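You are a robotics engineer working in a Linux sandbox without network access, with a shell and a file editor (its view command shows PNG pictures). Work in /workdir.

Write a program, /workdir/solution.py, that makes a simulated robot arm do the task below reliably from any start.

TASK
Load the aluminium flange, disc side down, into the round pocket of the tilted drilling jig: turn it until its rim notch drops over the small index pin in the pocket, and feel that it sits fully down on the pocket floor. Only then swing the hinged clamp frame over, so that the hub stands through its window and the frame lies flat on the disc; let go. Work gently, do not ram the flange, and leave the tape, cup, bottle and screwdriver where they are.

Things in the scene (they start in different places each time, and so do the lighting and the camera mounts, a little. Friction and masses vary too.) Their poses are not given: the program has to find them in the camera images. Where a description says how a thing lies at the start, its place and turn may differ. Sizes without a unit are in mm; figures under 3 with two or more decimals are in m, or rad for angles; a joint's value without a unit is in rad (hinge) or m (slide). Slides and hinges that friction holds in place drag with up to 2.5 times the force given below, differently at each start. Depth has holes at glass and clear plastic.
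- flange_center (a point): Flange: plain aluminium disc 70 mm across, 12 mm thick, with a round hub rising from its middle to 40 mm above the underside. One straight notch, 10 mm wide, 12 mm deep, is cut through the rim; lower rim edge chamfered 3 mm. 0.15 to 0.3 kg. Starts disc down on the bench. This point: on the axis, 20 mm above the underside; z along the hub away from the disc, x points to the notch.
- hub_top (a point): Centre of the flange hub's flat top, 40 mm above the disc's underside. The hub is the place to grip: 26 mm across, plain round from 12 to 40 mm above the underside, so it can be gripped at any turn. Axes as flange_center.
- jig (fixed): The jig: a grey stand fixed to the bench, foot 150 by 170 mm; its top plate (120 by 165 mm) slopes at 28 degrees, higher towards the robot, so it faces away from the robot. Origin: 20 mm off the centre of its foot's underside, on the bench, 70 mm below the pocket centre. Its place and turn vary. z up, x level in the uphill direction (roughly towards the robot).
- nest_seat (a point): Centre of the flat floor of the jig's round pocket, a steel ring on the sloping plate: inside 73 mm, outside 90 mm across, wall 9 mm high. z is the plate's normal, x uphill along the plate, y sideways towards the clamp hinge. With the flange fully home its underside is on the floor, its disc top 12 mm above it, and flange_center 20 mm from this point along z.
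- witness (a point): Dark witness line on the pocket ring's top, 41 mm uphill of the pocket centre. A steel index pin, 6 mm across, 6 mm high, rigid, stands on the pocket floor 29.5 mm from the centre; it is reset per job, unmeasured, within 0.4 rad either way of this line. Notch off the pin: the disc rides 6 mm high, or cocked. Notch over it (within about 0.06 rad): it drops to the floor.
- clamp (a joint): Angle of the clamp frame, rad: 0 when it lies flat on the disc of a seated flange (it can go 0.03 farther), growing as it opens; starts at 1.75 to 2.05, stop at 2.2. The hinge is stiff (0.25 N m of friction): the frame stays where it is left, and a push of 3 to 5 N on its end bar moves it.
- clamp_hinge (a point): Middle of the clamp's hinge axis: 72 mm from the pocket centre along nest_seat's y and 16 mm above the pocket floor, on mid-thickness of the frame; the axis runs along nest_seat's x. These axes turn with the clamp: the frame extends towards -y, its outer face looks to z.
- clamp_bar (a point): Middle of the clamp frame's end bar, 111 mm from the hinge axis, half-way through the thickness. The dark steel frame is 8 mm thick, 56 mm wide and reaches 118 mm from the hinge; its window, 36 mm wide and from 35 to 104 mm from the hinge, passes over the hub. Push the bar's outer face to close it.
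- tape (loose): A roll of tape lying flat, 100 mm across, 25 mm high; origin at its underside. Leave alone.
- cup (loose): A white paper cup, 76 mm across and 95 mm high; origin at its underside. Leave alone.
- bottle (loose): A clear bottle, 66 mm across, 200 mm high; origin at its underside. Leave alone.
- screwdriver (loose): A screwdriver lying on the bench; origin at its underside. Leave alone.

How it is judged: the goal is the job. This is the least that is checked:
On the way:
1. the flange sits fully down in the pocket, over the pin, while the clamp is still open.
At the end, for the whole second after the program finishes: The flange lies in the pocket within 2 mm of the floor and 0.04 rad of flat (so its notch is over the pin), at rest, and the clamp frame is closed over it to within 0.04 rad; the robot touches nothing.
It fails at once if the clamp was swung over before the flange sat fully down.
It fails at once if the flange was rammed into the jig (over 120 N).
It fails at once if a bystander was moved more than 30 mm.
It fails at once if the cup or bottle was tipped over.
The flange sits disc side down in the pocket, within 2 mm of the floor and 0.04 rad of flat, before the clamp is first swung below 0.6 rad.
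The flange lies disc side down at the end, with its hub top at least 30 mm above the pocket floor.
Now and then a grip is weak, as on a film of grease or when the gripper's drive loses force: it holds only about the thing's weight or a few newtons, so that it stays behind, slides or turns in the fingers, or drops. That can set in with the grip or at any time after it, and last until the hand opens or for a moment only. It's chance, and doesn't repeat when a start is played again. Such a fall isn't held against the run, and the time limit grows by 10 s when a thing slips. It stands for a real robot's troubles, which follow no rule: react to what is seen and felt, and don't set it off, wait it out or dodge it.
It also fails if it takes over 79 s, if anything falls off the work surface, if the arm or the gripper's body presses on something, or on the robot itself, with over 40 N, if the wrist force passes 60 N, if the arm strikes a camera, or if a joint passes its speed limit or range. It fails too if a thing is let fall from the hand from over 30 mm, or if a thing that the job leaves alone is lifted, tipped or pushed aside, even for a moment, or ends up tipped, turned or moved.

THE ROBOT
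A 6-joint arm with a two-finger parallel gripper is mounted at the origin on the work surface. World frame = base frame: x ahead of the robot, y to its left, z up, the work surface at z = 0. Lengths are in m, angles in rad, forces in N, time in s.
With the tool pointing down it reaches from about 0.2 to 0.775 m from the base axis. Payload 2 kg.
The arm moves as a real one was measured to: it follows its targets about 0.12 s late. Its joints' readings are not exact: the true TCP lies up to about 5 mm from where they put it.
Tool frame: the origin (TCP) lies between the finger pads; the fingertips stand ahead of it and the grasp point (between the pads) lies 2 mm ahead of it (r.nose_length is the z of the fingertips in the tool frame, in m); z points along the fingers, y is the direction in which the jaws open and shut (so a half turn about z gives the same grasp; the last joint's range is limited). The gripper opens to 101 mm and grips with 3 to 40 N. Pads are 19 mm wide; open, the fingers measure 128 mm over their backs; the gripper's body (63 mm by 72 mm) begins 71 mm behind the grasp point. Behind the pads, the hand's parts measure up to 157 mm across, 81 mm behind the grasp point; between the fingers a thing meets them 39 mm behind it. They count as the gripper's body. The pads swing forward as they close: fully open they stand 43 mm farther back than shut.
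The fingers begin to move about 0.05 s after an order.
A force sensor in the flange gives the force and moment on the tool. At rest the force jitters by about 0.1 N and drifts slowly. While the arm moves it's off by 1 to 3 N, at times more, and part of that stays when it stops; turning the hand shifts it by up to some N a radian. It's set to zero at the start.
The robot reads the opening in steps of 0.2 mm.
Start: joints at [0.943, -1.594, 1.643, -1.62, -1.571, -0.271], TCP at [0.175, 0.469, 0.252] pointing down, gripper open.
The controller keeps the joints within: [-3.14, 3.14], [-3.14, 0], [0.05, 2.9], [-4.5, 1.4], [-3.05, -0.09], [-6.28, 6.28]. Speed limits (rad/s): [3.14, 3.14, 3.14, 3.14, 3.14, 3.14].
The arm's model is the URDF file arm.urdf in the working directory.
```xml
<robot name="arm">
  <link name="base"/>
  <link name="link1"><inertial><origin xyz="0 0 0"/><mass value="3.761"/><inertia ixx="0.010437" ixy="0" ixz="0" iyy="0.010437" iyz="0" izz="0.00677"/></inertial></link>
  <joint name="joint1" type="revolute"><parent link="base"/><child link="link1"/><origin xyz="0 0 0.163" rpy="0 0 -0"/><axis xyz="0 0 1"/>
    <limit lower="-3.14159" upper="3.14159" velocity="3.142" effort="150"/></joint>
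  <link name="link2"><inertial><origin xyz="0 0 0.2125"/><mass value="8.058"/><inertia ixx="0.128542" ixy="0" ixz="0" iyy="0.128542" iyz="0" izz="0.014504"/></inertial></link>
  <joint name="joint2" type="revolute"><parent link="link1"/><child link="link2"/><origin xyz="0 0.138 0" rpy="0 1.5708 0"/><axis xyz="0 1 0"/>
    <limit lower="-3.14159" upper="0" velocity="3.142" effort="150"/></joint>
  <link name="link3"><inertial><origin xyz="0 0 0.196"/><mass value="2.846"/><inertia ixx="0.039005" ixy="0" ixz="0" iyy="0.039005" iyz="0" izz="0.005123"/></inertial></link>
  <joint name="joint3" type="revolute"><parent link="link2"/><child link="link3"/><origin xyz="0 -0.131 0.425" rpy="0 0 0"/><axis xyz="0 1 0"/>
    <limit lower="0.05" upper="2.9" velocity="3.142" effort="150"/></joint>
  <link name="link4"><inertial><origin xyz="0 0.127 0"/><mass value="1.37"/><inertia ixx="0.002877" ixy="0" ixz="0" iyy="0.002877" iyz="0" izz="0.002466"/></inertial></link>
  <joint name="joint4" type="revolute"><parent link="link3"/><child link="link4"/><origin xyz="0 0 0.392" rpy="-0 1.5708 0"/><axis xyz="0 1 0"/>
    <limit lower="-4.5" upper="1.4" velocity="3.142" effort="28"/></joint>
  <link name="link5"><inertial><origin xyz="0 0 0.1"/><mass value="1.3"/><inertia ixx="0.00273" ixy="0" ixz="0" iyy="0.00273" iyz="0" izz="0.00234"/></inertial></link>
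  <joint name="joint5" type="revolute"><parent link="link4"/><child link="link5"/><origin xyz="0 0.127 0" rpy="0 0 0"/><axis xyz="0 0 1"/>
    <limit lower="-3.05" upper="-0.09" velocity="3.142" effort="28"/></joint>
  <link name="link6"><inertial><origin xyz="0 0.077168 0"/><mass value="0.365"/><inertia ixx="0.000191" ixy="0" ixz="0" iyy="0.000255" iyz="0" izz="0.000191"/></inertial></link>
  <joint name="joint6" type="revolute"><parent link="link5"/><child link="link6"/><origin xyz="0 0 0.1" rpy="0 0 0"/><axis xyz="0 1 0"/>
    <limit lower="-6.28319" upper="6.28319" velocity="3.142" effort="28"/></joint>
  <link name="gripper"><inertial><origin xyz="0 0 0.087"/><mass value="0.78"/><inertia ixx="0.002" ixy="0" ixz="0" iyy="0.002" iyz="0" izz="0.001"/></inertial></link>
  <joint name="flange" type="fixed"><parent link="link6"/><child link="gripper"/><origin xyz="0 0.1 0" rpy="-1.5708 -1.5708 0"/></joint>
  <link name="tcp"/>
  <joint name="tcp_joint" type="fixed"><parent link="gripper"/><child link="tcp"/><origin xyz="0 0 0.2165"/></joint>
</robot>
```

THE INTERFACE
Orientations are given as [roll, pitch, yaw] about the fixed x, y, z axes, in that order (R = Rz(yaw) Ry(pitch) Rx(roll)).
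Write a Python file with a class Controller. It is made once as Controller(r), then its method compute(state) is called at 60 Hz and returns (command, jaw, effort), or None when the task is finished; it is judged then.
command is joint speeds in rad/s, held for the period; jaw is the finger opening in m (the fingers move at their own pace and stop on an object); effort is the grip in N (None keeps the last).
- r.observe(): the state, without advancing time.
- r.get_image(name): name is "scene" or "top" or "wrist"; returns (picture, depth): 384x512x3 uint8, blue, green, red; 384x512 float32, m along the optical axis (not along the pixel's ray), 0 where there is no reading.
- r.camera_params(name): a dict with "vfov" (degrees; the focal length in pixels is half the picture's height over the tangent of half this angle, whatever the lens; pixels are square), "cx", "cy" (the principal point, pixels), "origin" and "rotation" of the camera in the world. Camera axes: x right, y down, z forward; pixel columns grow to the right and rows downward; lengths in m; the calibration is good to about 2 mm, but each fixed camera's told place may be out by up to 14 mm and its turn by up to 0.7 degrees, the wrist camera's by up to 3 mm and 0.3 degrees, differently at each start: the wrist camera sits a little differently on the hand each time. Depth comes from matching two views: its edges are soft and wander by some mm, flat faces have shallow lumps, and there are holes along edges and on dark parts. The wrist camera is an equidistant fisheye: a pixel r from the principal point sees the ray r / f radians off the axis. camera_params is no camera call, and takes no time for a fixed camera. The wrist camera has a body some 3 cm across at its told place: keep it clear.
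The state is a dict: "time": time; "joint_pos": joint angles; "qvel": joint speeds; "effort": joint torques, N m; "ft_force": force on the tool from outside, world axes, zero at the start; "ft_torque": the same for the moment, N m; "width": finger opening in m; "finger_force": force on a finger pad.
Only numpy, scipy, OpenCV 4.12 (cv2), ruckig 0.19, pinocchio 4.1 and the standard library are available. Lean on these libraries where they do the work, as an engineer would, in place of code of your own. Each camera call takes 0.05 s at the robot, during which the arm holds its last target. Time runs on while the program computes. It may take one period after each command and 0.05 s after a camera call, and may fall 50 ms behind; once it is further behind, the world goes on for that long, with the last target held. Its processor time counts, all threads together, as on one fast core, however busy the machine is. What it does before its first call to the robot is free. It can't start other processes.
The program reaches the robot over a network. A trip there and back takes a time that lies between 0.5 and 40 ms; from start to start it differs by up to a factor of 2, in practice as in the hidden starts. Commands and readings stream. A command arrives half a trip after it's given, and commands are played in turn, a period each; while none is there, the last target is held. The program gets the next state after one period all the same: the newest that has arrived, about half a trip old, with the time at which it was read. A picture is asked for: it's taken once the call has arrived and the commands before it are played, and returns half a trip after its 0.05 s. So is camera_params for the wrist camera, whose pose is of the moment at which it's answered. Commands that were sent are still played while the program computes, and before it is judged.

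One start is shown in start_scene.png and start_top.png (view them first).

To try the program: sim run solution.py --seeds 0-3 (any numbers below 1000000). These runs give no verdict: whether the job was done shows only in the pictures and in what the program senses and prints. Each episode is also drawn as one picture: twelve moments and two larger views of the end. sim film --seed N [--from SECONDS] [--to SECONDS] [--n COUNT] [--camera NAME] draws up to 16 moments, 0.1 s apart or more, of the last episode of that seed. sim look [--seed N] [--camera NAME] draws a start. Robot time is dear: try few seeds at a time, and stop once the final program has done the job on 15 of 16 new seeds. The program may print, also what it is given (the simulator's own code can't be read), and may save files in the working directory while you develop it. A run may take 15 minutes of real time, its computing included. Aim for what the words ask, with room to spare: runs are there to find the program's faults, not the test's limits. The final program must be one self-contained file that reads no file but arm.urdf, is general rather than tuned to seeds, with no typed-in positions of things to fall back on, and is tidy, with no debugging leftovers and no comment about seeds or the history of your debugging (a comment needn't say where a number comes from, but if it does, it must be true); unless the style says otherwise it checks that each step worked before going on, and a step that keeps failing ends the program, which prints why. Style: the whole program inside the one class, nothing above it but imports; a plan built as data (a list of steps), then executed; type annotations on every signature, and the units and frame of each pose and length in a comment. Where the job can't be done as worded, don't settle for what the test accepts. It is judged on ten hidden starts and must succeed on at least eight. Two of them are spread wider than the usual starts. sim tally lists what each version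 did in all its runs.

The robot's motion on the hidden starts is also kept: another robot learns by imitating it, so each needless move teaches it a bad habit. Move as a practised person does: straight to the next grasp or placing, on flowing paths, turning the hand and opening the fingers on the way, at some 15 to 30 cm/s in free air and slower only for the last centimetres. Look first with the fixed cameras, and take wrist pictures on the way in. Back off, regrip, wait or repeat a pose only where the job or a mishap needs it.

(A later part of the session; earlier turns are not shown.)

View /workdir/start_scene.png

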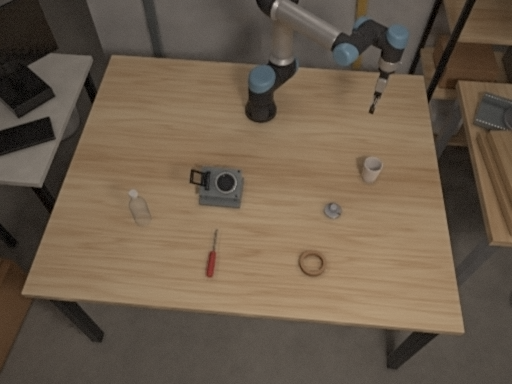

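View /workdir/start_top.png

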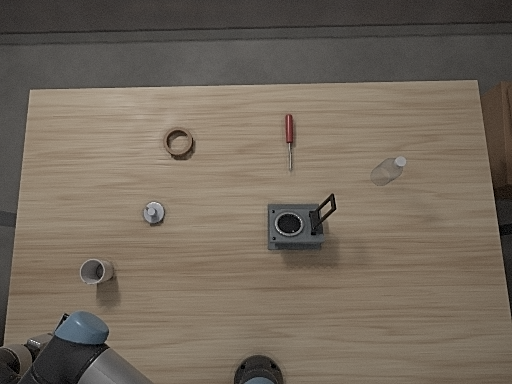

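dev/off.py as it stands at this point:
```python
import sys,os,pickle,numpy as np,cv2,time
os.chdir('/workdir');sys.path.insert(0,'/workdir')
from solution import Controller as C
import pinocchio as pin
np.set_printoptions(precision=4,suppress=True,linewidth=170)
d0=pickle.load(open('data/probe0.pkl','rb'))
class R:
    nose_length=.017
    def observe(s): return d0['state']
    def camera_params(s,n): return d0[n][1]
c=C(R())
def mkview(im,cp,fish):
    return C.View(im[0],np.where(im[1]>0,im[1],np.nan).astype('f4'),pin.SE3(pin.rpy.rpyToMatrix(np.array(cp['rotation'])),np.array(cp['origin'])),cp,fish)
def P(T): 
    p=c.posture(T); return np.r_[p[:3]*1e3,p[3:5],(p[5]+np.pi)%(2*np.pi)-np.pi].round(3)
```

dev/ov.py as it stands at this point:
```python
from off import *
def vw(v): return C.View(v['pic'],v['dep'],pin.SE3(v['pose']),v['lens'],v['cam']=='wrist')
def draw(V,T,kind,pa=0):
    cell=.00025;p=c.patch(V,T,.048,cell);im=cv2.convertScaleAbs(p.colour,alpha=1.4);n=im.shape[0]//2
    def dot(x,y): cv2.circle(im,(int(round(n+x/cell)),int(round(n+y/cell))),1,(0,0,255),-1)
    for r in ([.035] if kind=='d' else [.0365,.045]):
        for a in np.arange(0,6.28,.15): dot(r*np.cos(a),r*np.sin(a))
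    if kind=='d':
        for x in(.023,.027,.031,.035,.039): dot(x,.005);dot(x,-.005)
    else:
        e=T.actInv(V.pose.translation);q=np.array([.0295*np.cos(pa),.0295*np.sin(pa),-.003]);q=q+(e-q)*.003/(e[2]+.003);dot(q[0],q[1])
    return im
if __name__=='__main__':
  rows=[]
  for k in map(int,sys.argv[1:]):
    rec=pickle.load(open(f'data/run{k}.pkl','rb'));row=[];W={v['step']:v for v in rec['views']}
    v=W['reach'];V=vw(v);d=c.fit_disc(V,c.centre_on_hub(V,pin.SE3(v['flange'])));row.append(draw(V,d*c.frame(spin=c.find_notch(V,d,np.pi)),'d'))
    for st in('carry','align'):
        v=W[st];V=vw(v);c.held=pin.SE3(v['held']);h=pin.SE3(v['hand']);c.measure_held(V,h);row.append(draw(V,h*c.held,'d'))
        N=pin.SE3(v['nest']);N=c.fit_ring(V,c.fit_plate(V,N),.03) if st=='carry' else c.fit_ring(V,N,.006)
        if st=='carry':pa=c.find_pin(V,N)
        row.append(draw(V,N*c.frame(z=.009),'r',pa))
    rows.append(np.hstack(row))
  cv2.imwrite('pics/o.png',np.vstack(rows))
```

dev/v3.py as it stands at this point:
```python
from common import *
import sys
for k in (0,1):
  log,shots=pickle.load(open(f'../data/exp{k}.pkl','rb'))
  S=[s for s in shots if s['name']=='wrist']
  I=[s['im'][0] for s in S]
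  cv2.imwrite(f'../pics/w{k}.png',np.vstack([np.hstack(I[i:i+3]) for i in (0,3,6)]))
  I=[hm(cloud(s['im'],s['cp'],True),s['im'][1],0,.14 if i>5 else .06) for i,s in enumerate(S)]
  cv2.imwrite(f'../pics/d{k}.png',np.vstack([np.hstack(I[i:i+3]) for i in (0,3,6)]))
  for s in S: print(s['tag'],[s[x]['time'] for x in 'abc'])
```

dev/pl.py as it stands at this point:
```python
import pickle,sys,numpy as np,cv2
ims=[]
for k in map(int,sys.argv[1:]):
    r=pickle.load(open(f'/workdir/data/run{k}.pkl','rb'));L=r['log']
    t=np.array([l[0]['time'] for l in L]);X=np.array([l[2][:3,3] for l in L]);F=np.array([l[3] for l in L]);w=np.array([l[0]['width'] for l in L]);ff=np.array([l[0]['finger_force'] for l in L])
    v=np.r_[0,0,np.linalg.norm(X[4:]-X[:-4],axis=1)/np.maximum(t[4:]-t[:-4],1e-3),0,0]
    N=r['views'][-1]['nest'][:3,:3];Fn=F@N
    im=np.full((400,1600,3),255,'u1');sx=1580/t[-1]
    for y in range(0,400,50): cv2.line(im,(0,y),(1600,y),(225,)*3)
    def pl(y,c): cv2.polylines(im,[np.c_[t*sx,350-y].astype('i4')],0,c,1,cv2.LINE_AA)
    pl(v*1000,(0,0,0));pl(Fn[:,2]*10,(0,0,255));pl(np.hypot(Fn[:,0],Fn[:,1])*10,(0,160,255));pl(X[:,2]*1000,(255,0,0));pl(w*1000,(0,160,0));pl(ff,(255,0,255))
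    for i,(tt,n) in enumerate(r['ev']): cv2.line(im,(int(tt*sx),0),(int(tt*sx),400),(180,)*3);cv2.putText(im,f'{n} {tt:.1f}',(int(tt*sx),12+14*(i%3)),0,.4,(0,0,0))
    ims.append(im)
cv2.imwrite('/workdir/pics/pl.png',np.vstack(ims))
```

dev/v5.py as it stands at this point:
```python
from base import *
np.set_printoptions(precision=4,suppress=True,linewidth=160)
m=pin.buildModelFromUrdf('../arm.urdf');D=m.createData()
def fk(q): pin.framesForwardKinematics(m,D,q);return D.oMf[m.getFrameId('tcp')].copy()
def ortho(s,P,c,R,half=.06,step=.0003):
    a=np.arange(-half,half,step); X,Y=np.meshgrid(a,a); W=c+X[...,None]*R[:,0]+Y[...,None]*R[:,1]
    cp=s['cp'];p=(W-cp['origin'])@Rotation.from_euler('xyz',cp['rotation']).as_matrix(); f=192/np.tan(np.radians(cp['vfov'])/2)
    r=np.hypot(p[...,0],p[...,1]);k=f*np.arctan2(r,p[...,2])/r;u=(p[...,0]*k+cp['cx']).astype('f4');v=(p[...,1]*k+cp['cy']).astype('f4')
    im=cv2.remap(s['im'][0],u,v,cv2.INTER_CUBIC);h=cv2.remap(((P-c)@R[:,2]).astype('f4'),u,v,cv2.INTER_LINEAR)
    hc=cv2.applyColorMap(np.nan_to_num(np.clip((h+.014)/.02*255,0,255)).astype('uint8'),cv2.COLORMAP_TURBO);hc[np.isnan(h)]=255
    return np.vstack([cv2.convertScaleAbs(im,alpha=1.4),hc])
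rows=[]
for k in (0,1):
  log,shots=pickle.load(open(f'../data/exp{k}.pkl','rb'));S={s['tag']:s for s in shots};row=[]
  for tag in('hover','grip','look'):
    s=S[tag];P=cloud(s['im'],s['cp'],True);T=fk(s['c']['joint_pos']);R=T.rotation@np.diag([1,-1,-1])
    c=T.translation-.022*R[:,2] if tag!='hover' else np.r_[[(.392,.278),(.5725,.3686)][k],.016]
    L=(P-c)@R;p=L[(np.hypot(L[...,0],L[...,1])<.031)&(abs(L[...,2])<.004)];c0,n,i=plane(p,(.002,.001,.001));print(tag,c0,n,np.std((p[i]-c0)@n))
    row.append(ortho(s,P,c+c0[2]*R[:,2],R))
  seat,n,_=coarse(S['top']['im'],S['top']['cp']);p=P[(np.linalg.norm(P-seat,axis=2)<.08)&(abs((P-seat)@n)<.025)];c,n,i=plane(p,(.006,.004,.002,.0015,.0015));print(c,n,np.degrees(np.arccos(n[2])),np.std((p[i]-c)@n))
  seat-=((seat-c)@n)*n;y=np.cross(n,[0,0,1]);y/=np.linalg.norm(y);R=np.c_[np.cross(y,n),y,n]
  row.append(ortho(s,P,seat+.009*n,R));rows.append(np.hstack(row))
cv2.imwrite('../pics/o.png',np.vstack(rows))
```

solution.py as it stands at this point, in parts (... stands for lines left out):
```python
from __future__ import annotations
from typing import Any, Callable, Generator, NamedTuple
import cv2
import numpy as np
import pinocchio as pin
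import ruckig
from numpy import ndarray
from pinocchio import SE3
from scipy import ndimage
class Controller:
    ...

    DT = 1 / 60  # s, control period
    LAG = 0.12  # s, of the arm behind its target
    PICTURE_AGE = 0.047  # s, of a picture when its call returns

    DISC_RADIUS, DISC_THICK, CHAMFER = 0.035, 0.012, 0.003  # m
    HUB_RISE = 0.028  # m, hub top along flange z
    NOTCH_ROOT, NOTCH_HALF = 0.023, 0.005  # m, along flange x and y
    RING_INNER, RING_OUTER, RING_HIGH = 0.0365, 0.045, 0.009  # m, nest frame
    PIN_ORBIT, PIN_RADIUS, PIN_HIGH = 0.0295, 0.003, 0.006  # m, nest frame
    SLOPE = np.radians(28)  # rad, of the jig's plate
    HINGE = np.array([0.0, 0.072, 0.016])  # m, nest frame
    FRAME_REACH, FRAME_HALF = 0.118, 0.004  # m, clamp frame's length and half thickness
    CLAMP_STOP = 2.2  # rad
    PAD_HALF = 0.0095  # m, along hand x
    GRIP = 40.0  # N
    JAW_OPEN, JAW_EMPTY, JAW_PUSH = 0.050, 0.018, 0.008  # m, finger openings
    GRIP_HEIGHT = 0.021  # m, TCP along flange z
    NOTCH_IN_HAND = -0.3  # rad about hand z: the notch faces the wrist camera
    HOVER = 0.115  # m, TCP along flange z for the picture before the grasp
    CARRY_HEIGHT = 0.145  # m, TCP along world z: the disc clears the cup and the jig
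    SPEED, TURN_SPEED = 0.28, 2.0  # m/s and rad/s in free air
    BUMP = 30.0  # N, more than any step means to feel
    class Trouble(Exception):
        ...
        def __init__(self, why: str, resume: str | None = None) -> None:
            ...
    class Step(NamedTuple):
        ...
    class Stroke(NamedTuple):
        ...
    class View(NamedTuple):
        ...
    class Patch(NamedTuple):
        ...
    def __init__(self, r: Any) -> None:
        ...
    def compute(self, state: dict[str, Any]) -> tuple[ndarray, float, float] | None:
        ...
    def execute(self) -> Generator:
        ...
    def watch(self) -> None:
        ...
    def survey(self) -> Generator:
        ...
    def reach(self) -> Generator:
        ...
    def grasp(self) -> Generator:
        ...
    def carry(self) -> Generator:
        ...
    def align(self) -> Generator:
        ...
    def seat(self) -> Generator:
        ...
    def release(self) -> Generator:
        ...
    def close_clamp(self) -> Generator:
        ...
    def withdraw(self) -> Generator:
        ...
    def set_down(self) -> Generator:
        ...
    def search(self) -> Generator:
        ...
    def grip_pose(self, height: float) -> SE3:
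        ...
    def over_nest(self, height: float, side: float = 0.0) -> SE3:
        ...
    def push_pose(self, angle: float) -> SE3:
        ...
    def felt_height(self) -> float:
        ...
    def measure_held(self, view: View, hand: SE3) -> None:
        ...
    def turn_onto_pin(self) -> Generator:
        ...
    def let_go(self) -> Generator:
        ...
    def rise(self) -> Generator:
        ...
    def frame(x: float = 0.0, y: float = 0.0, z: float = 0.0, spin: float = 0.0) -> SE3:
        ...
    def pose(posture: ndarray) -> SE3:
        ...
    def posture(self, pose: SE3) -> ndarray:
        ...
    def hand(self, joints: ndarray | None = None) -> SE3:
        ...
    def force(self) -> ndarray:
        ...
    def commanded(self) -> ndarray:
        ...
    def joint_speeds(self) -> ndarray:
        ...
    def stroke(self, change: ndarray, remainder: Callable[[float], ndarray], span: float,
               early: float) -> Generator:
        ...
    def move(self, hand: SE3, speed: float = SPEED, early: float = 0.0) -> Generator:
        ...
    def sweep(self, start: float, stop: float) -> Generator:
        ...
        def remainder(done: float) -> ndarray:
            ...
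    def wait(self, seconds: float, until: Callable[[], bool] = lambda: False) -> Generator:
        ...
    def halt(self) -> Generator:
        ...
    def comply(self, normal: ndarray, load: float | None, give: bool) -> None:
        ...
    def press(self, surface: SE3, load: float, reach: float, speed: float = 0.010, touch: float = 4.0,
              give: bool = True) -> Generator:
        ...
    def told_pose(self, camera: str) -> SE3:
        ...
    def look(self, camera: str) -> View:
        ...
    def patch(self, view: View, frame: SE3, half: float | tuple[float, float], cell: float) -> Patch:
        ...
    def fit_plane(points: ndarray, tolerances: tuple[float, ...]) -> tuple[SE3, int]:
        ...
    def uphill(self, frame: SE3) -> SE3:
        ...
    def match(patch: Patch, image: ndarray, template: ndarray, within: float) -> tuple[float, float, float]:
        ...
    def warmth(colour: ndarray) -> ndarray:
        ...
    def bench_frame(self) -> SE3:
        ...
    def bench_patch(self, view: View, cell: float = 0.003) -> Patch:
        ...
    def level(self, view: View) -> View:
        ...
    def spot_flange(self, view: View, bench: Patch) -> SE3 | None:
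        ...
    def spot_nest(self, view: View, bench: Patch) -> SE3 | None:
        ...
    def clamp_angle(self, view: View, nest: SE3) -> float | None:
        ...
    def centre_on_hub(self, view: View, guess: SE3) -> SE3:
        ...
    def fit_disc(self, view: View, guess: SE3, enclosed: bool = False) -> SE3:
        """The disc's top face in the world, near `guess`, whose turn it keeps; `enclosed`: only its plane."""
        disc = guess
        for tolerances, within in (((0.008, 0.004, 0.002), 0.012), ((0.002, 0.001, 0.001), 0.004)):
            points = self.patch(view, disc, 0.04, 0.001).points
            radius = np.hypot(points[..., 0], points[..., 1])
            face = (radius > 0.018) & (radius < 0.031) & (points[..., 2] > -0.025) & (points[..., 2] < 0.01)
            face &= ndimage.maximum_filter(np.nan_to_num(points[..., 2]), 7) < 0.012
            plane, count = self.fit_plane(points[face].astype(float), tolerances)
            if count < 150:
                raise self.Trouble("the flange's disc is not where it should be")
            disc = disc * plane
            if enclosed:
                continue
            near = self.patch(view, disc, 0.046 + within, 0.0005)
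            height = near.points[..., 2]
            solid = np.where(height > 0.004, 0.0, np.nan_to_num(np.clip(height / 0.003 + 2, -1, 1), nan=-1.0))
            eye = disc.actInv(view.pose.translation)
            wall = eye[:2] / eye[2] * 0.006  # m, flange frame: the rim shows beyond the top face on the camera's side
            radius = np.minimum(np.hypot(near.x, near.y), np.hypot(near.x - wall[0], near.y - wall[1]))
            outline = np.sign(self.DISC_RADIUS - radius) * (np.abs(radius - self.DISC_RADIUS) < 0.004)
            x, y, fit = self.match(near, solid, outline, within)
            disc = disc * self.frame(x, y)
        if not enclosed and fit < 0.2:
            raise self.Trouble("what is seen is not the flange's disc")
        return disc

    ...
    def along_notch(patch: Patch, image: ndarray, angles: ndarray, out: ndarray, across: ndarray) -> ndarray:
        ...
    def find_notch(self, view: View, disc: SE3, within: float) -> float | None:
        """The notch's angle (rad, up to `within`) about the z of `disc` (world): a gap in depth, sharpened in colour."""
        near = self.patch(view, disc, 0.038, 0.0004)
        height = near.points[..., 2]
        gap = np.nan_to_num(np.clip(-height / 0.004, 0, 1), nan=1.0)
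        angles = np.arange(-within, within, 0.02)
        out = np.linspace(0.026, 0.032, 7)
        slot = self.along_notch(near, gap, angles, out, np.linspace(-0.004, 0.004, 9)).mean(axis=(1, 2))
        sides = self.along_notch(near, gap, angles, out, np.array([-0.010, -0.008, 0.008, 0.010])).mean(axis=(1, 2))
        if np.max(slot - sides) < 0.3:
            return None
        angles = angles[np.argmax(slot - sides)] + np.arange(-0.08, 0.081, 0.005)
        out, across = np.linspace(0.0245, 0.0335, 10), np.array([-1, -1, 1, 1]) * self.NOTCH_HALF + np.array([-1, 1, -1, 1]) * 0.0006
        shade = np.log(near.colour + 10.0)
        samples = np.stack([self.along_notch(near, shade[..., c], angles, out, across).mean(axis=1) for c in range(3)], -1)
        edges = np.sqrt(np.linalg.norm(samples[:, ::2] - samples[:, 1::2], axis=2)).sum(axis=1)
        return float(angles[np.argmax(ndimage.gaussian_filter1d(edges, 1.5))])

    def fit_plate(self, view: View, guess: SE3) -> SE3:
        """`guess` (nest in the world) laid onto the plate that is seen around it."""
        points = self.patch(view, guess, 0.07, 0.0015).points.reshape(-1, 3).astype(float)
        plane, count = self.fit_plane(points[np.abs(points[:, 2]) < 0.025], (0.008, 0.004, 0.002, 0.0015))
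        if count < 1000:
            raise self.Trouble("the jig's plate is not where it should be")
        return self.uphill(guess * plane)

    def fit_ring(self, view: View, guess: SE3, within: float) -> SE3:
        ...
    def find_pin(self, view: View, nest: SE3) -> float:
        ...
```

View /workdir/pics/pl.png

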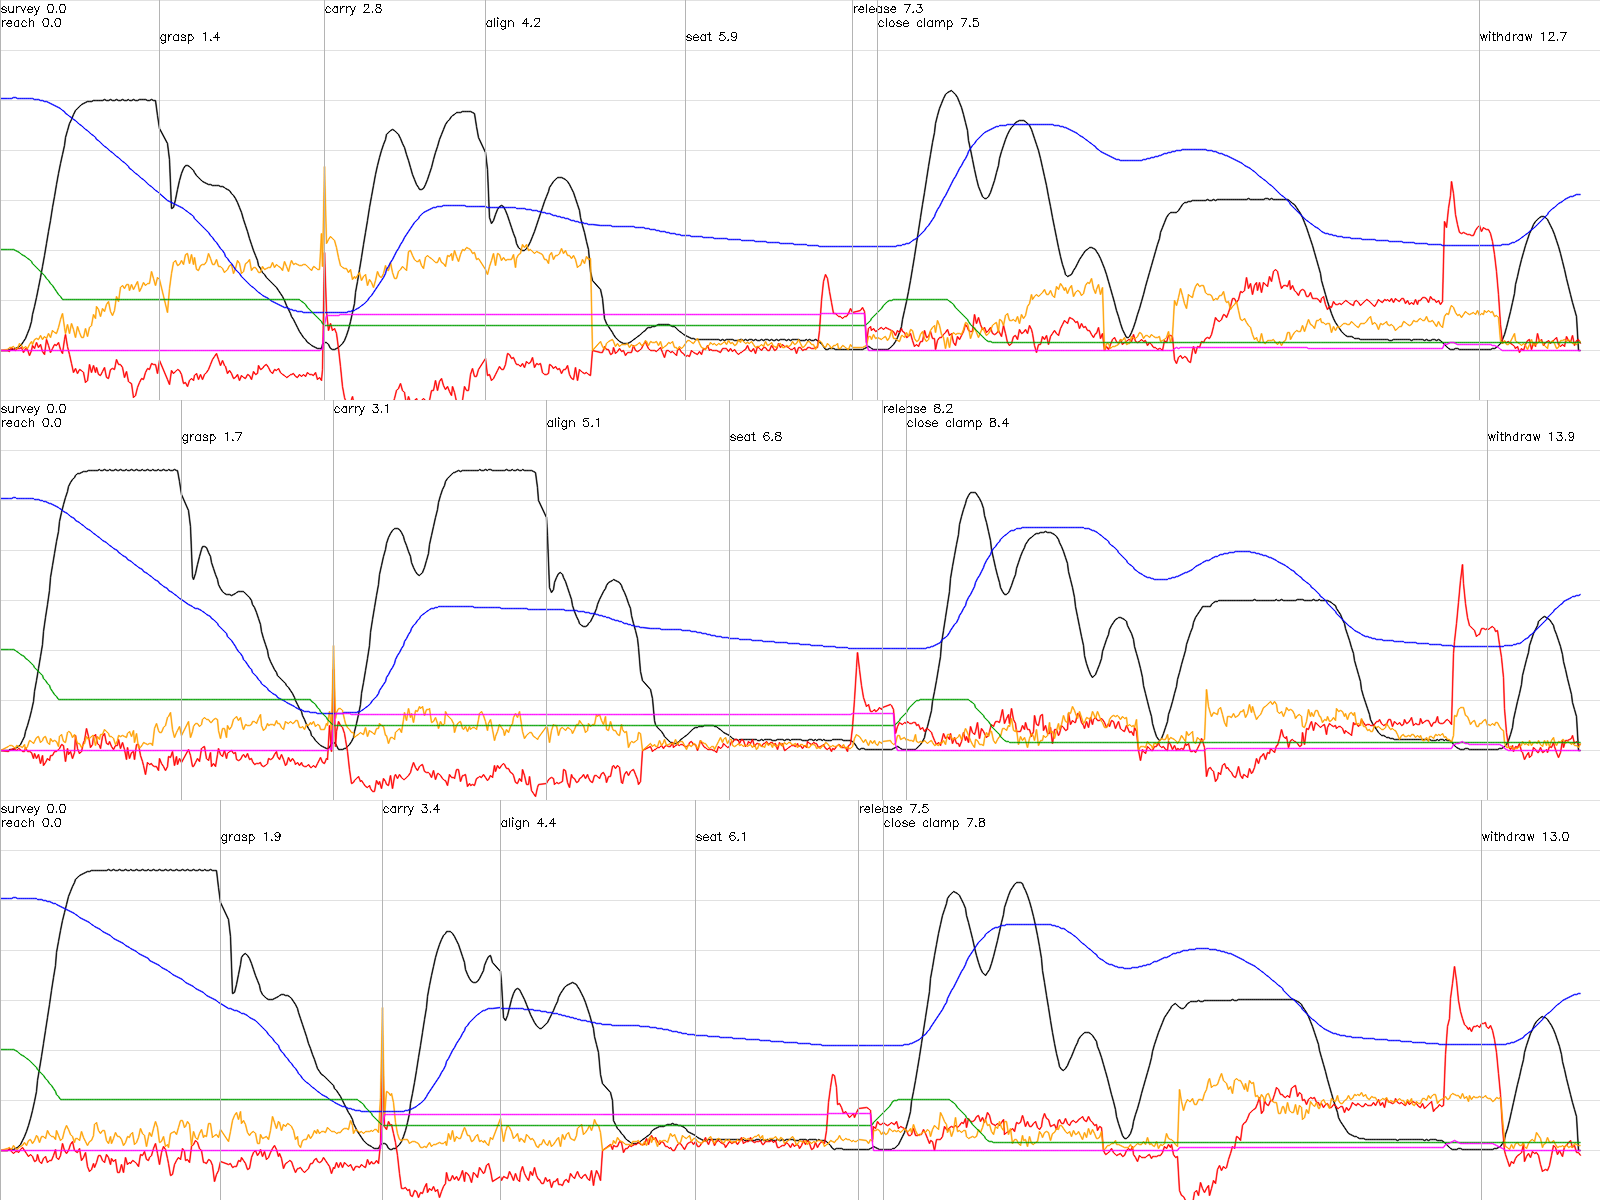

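```bash
cd /workdir/dev; cat > t2.py <<'E'
from off import *
from ov import vw
from scipy import ndimage
items=[]
for k in (0,1):
  log,shots=pickle.load(open(f'data/exp{k}.pkl','rb'))
  for s in shots[7:]:
    items.append((f'e{k}'+s['tag'],mkview(s['im'],s['cp'],True),c.hand(s['c']['joint_pos'])))
for k in map(int,sys.argv[1:]):
  for v in pickle.load(open(f'data/run{k}.pkl','rb'))['views']:
    if v['step'] in('carry','align'): items.append((f'r{k}'+v['step'],vw(v),pin.SE3(v['hand'])))
if __name__=='__main__':
  rows=[]
  for n,V,h in items:
    d=c.fit_disc(V,h*c.frame(z=-.021));L=h.actInv(d).translation;d=h*c.frame(*L)
    p=c.patch(V,d,.046,.0002);r=np.arange(.028,.042,.0002);a=np.radians(np.arange(-180,180,2.))
    z=np.exp(1j*a)[None]*r[:,None];u=((z.real-p.x[0,0])/.0002).astype('f4');w=((z.imag-p.y[0,0])/.0002).astype('f4')
    im=cv2.convertScaleAbs(cv2.remap(p.colour,u,w,1),alpha=1.4);H=cv2.remap(p.points[...,2],u,w,0)
    hc=cv2.applyColorMap(np.nan_to_num(np.clip((H+.014)/.02*255,0,255)).astype('uint8'),cv2.COLORMAP_TURBO);hc[np.isnan(H)]=255
    im=cv2.resize(np.hstack([im,hc]),None,fx=4,fy=1.5);im[52,::4]=(0,0,255);cv2.putText(im,n,(0,12),0,.5,(0,255,0));rows.append(im);print(n,L*1e3)
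  cv2.imwrite('pics/o.png',np.vstack(rows))
E
python3 t2.py 0 1 2
```

View /workdir/pics/o.png

```text
e0grip [ -3.4991   1.4999 -22.0488]
e0look [ -4.4974   1.4993 -22.0408]
e0look2 [ -3.9988   2.0004 -22.1807]
e0above [ -3.9971   1.4993 -21.9785]
e1grip [ -3.5017  -1.4987 -21.9928]
e1look [ -4.5016  -0.9995 -22.2006]
e1look2 [ -4.0001  -0.9998 -22.1175]
e1above [ -4.0003  -0.9999 -22.1212]
r0carry [ -0.997    1.4977 -21.2963]
r0align [  0.002    1.4991 -21.3983]
r1carry [ -0.4996  -0.5005 -22.015 ]
r1align [  0.002   -0.5008 -21.8424]
r2carry [ -0.4996  -1.4999 -21.5594]
r2align [  0.0009  -1.5    -21.5127]
```

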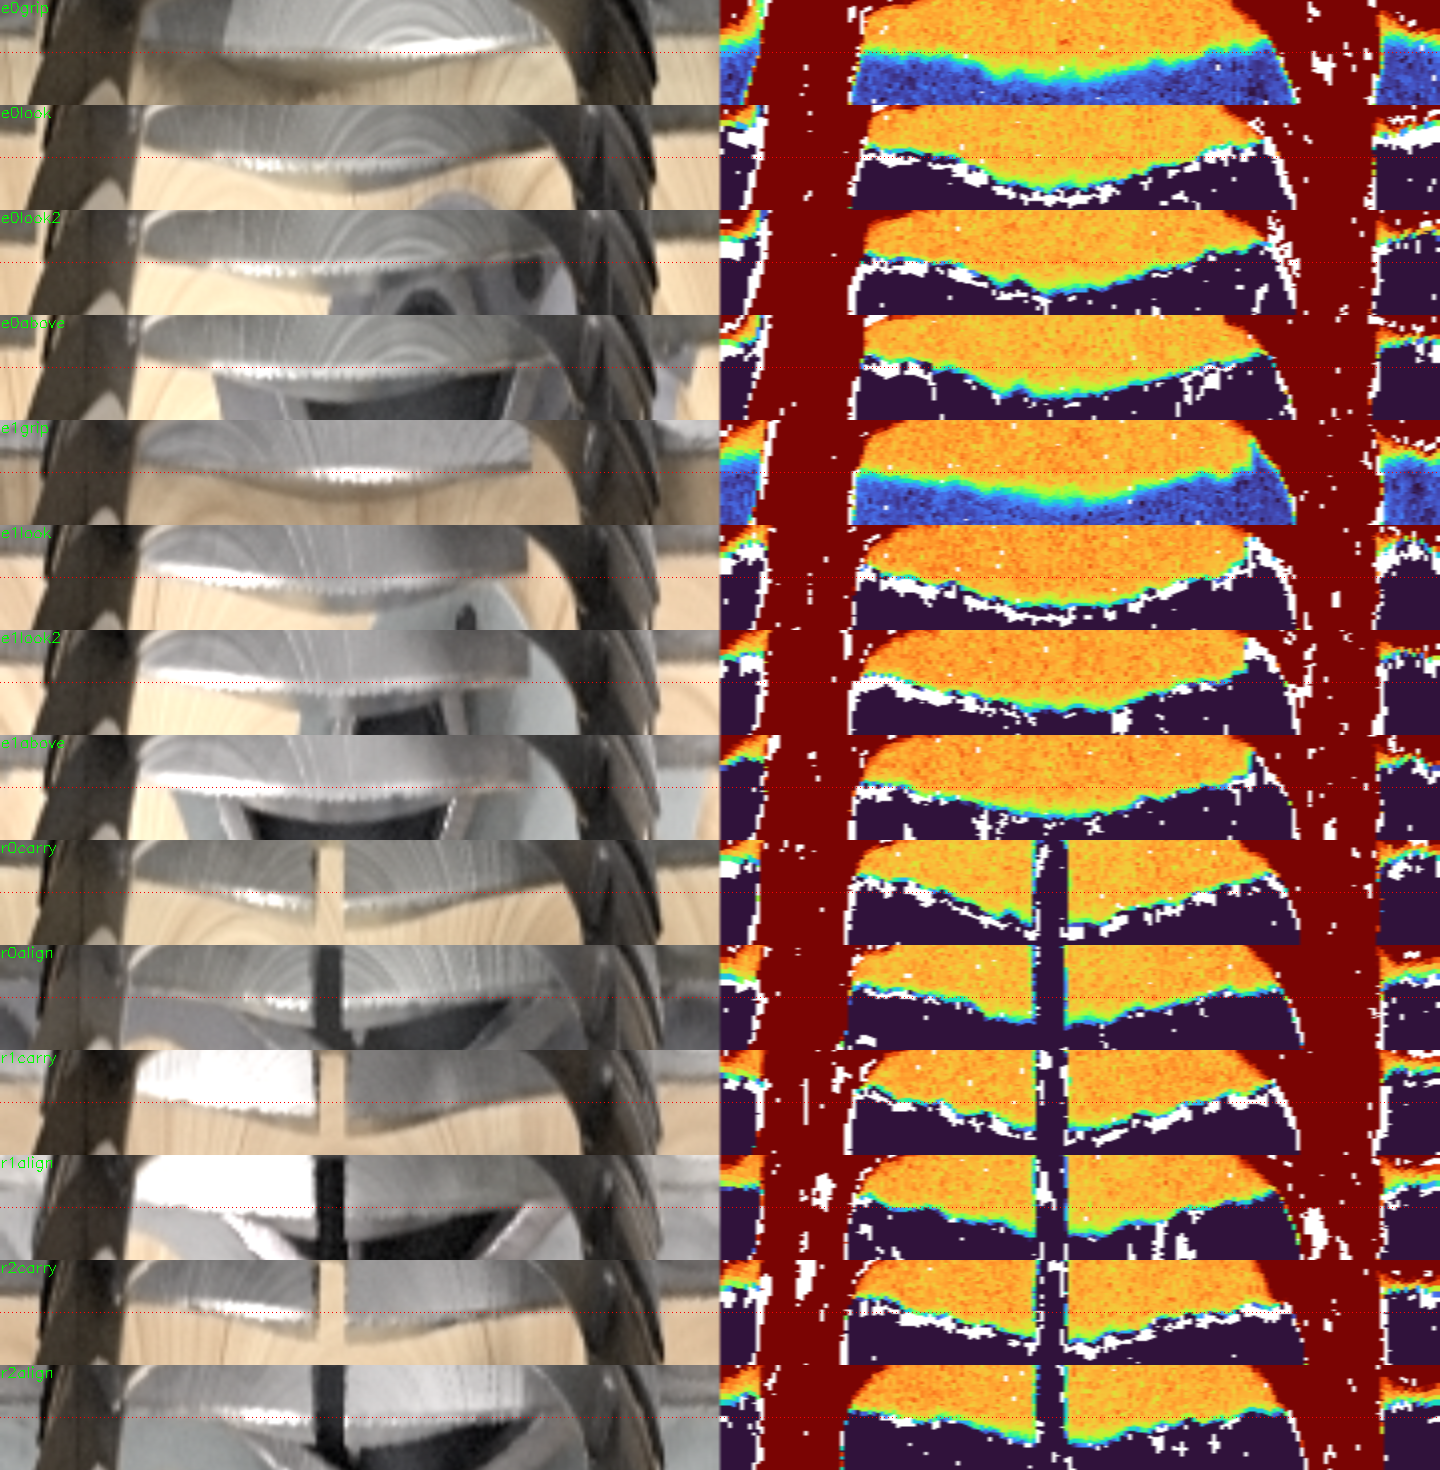

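```bash
cd /workdir; python3 - <<'E'
s=open('solution.py').read()
s=s.replace('''            wall = eye[:2] / eye[2] * 0.006  # m, flange frame: the rim shows beyond the top face on the camera's side
            radius = np.minimum(np.hypot(near.x, near.y), np.hypot(near.x - wall[0], near.y - wall[1]))
            outline = np.sign(self.DISC_RADIUS - radius) * (np.abs(radius - self.DISC_RADIUS) < 0.004)
            x, y, fit = self.match(near, solid, outline, within)
''','''            wall = eye[:2] / eye[2] * (self.DISC_THICK - self.CHAMFER)  # m: the rim shows on the camera's side
            radius = np.minimum(np.hypot(near.x, near.y), np.hypot(near.x - wall[0], near.y - wall[1]))
            inside = self.DISC_RADIUS - 0.001 - radius  # m; the outline in depth falls a little short
            x, y, fit = self.match(near, solid, np.sign(inside) * (np.abs(inside) < 0.004), within)
''')
a=s.index("        angles = angles[np.argmax(slot - sides)] + np.arange");b=s.index("    def fit_plate")
s=s[:a]+'''        rough = angles[np.argmax(slot - sides)]
        across = np.linspace(-0.008, 0.008, 81)  # m along flange y
        profile = np.stack([self.along_notch(near, near.colour[..., c], np.array([rough]), out, across)[0].mean(axis=0)
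                            for c in range(3)])
        edge = np.linalg.norm(ndimage.gaussian_filter1d(profile, 2.0, order=1), axis=0)
        walls = [across[np.argmax(edge * (np.abs(across - y) < 0.0022))] for y in (-self.NOTCH_HALF, self.NOTCH_HALF)]
        self.dbg = (rough, walls)
        return float(rough + np.mean(walls) / out.mean())

'''+s[b:]
s=s.replace("NOTCH_ROOT, NOTCH_HALF = 0.023, 0.005  # m, along flange x and y","NOTCH_HALF = 0.005  # m, along flange y")
open('solution.py','w').write(s)
E
cd dev; python3 t2.py 0 1 2; cat > t3.py <<'E'
from off import *
from ov import vw
for k in map(int,sys.argv[1:]):
  for v in pickle.load(open(f'data/run{k}.pkl','rb'))['views']:
    if v['step'] in('carry','align'):
      h=pin.SE3(v['hand']);d=c.fit_disc(vw(v),h*c.frame(z=-.021));a=c.find_notch(vw(v),d,.8);print(k,v['step'],P(h.actInv(d)),'%.3f %.3f'%(a,c.dbg[0]),np.array(c.dbg[1])*1e3)
E
python3 t3.py 0 1 2
```

View /workdir/pics/o.png

```text
e0grip [ -3.9995   1.5    -22.1248]
e0look [ -5.0007   1.5002 -22.4591]
e0look2 [ -4.4983   2.0006 -22.0958]
e0above [ -4.4993   1.4998 -22.1258]
e1grip [ -4.0011  -1.4992 -22.0863]
e1look [ -4.9992  -1.0003 -22.4592]
e1look2 [ -4.5001  -0.9998 -22.1173]
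e1above [ -4.5004  -1.4999 -22.1059]
r0carry [ -0.4971   1.4978 -21.3084]
r0align [ -0.4977   1.499  -21.3787]
r1carry [ -0.4996  -0.5005 -22.015 ]
r1align [  0.002   -0.5008 -21.8424]
r2carry [ -0.5003  -1.0001 -21.6325]
r2align [ -0.4973  -1.5    -21.3826]
0 carry [ -0.497   1.498 -21.308   0.009   0.024   0.   ] -0.280 -0.280 [-3.4  3.4]
0 align [ -0.498   1.499 -21.379   0.007   0.025   0.   ] -0.310 -0.300 [-4.6  4. ]
1 carry [ -0.5    -0.5   -22.015   0.005   0.008   0.   ] -0.287 -0.280 [-4.6  4.2]
1 align [  0.002  -0.501 -21.842   0.005   0.022   0.   ] -0.287 -0.280 [-4.4  4. ]
2 carry [ -0.5    -1.    -21.633  -0.002   0.005   0.   ] -0.277 -0.280 [-3.2  3.4]
2 align [ -0.497  -1.5   -21.383   0.001   0.02   -0.   ] -0.284 -0.260 [-5.   3.6]
```

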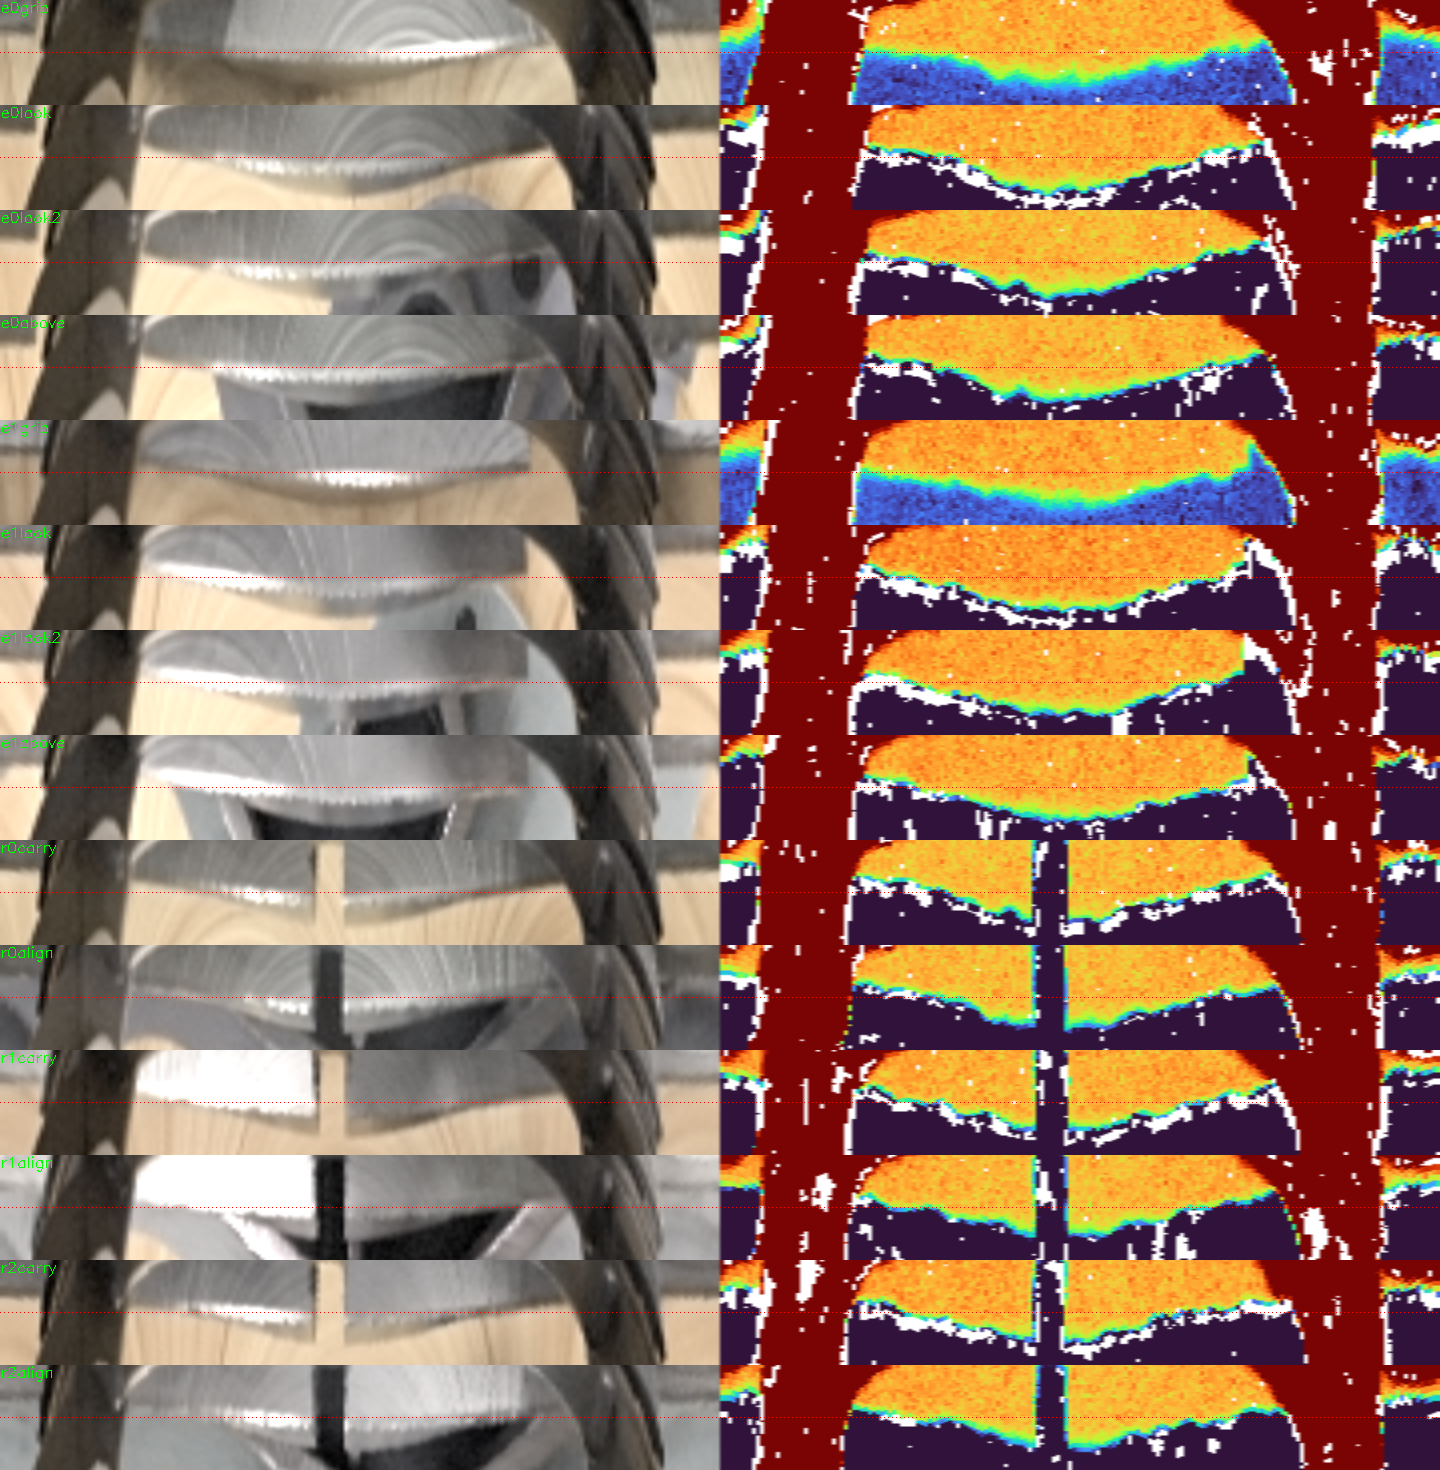

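```bash
cd /workdir; python3 - <<'E'
s=open('solution.py').read()
a=s.index("            wall = eye[:2] / eye[2]");b=s.index("            inside = self.DISC_RADIUS - 0.001")
s=s[:a]+'''            deeper = (self.DISC_THICK - self.CHAMFER) / eye[2]  # The rim's foot shows on the camera's side.
            foot = np.hypot(near.x + (near.x - eye[0]) * deeper, near.y + (near.y - eye[1]) * deeper)
            radius = np.minimum(np.hypot(near.x, near.y), foot)
'''+s[b:]
open('solution.py','w').write(s)
E
cd dev; python3 t2.py 0 1 2; python3 t3.py 0 1 2; python3 ov.py 0 2 1
```

View /workdir/pics/o.png

```text
e0grip [ -1.9992   1.4999 -22.0572]
e0look [ -2.5002   1.5001 -22.4   ]
e0look2 [ -2.4993   1.5002 -22.2766]
e0above [ -2.5001   1.5    -22.1932]
e1grip [ -2.0009  -1.4993 -22.1121]
e1look [ -2.5008  -1.4998 -22.2766]
e1look2 [ -2.0001  -1.4999 -22.1421]
e1above [ -2.0006  -1.4999 -22.0292]
r0carry [  1.5025   1.4981 -21.3548]
r0align [  1.5009   1.4996 -21.4712]
r1carry [  1.5004  -1.0005 -22.0019]
r1align [  2.0012  -1.0005 -21.9406]
r2carry [  1.5001  -1.5    -21.5974]
r2align [  1.5022  -1.5    -21.4351]
0 carry [  1.502   1.498 -21.355   0.009   0.025   0.   ] -0.297 -0.300 [-3.4  3.6]
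0 align [  1.501   1.5   -21.471   0.006   0.021   0.   ] -0.327 -0.320 [-4.6  4.2]
1 carry [  1.5    -1.001 -22.002   0.005   0.011   0.   ] -0.287 -0.280 [-4.6  4.2]
1 align [  2.001  -1.    -21.941   0.004   0.018   0.   ] -0.287 -0.280 [-4.4  4. ]
2 carry [  1.5    -1.5   -21.597  -0.001   0.014  -0.   ] -0.277 -0.280 [-3.4  3.6]
2 align [  1.502  -1.5   -21.435   0.001   0.02   -0.   ] -0.307 -0.300 [-4.6  4.2]
```

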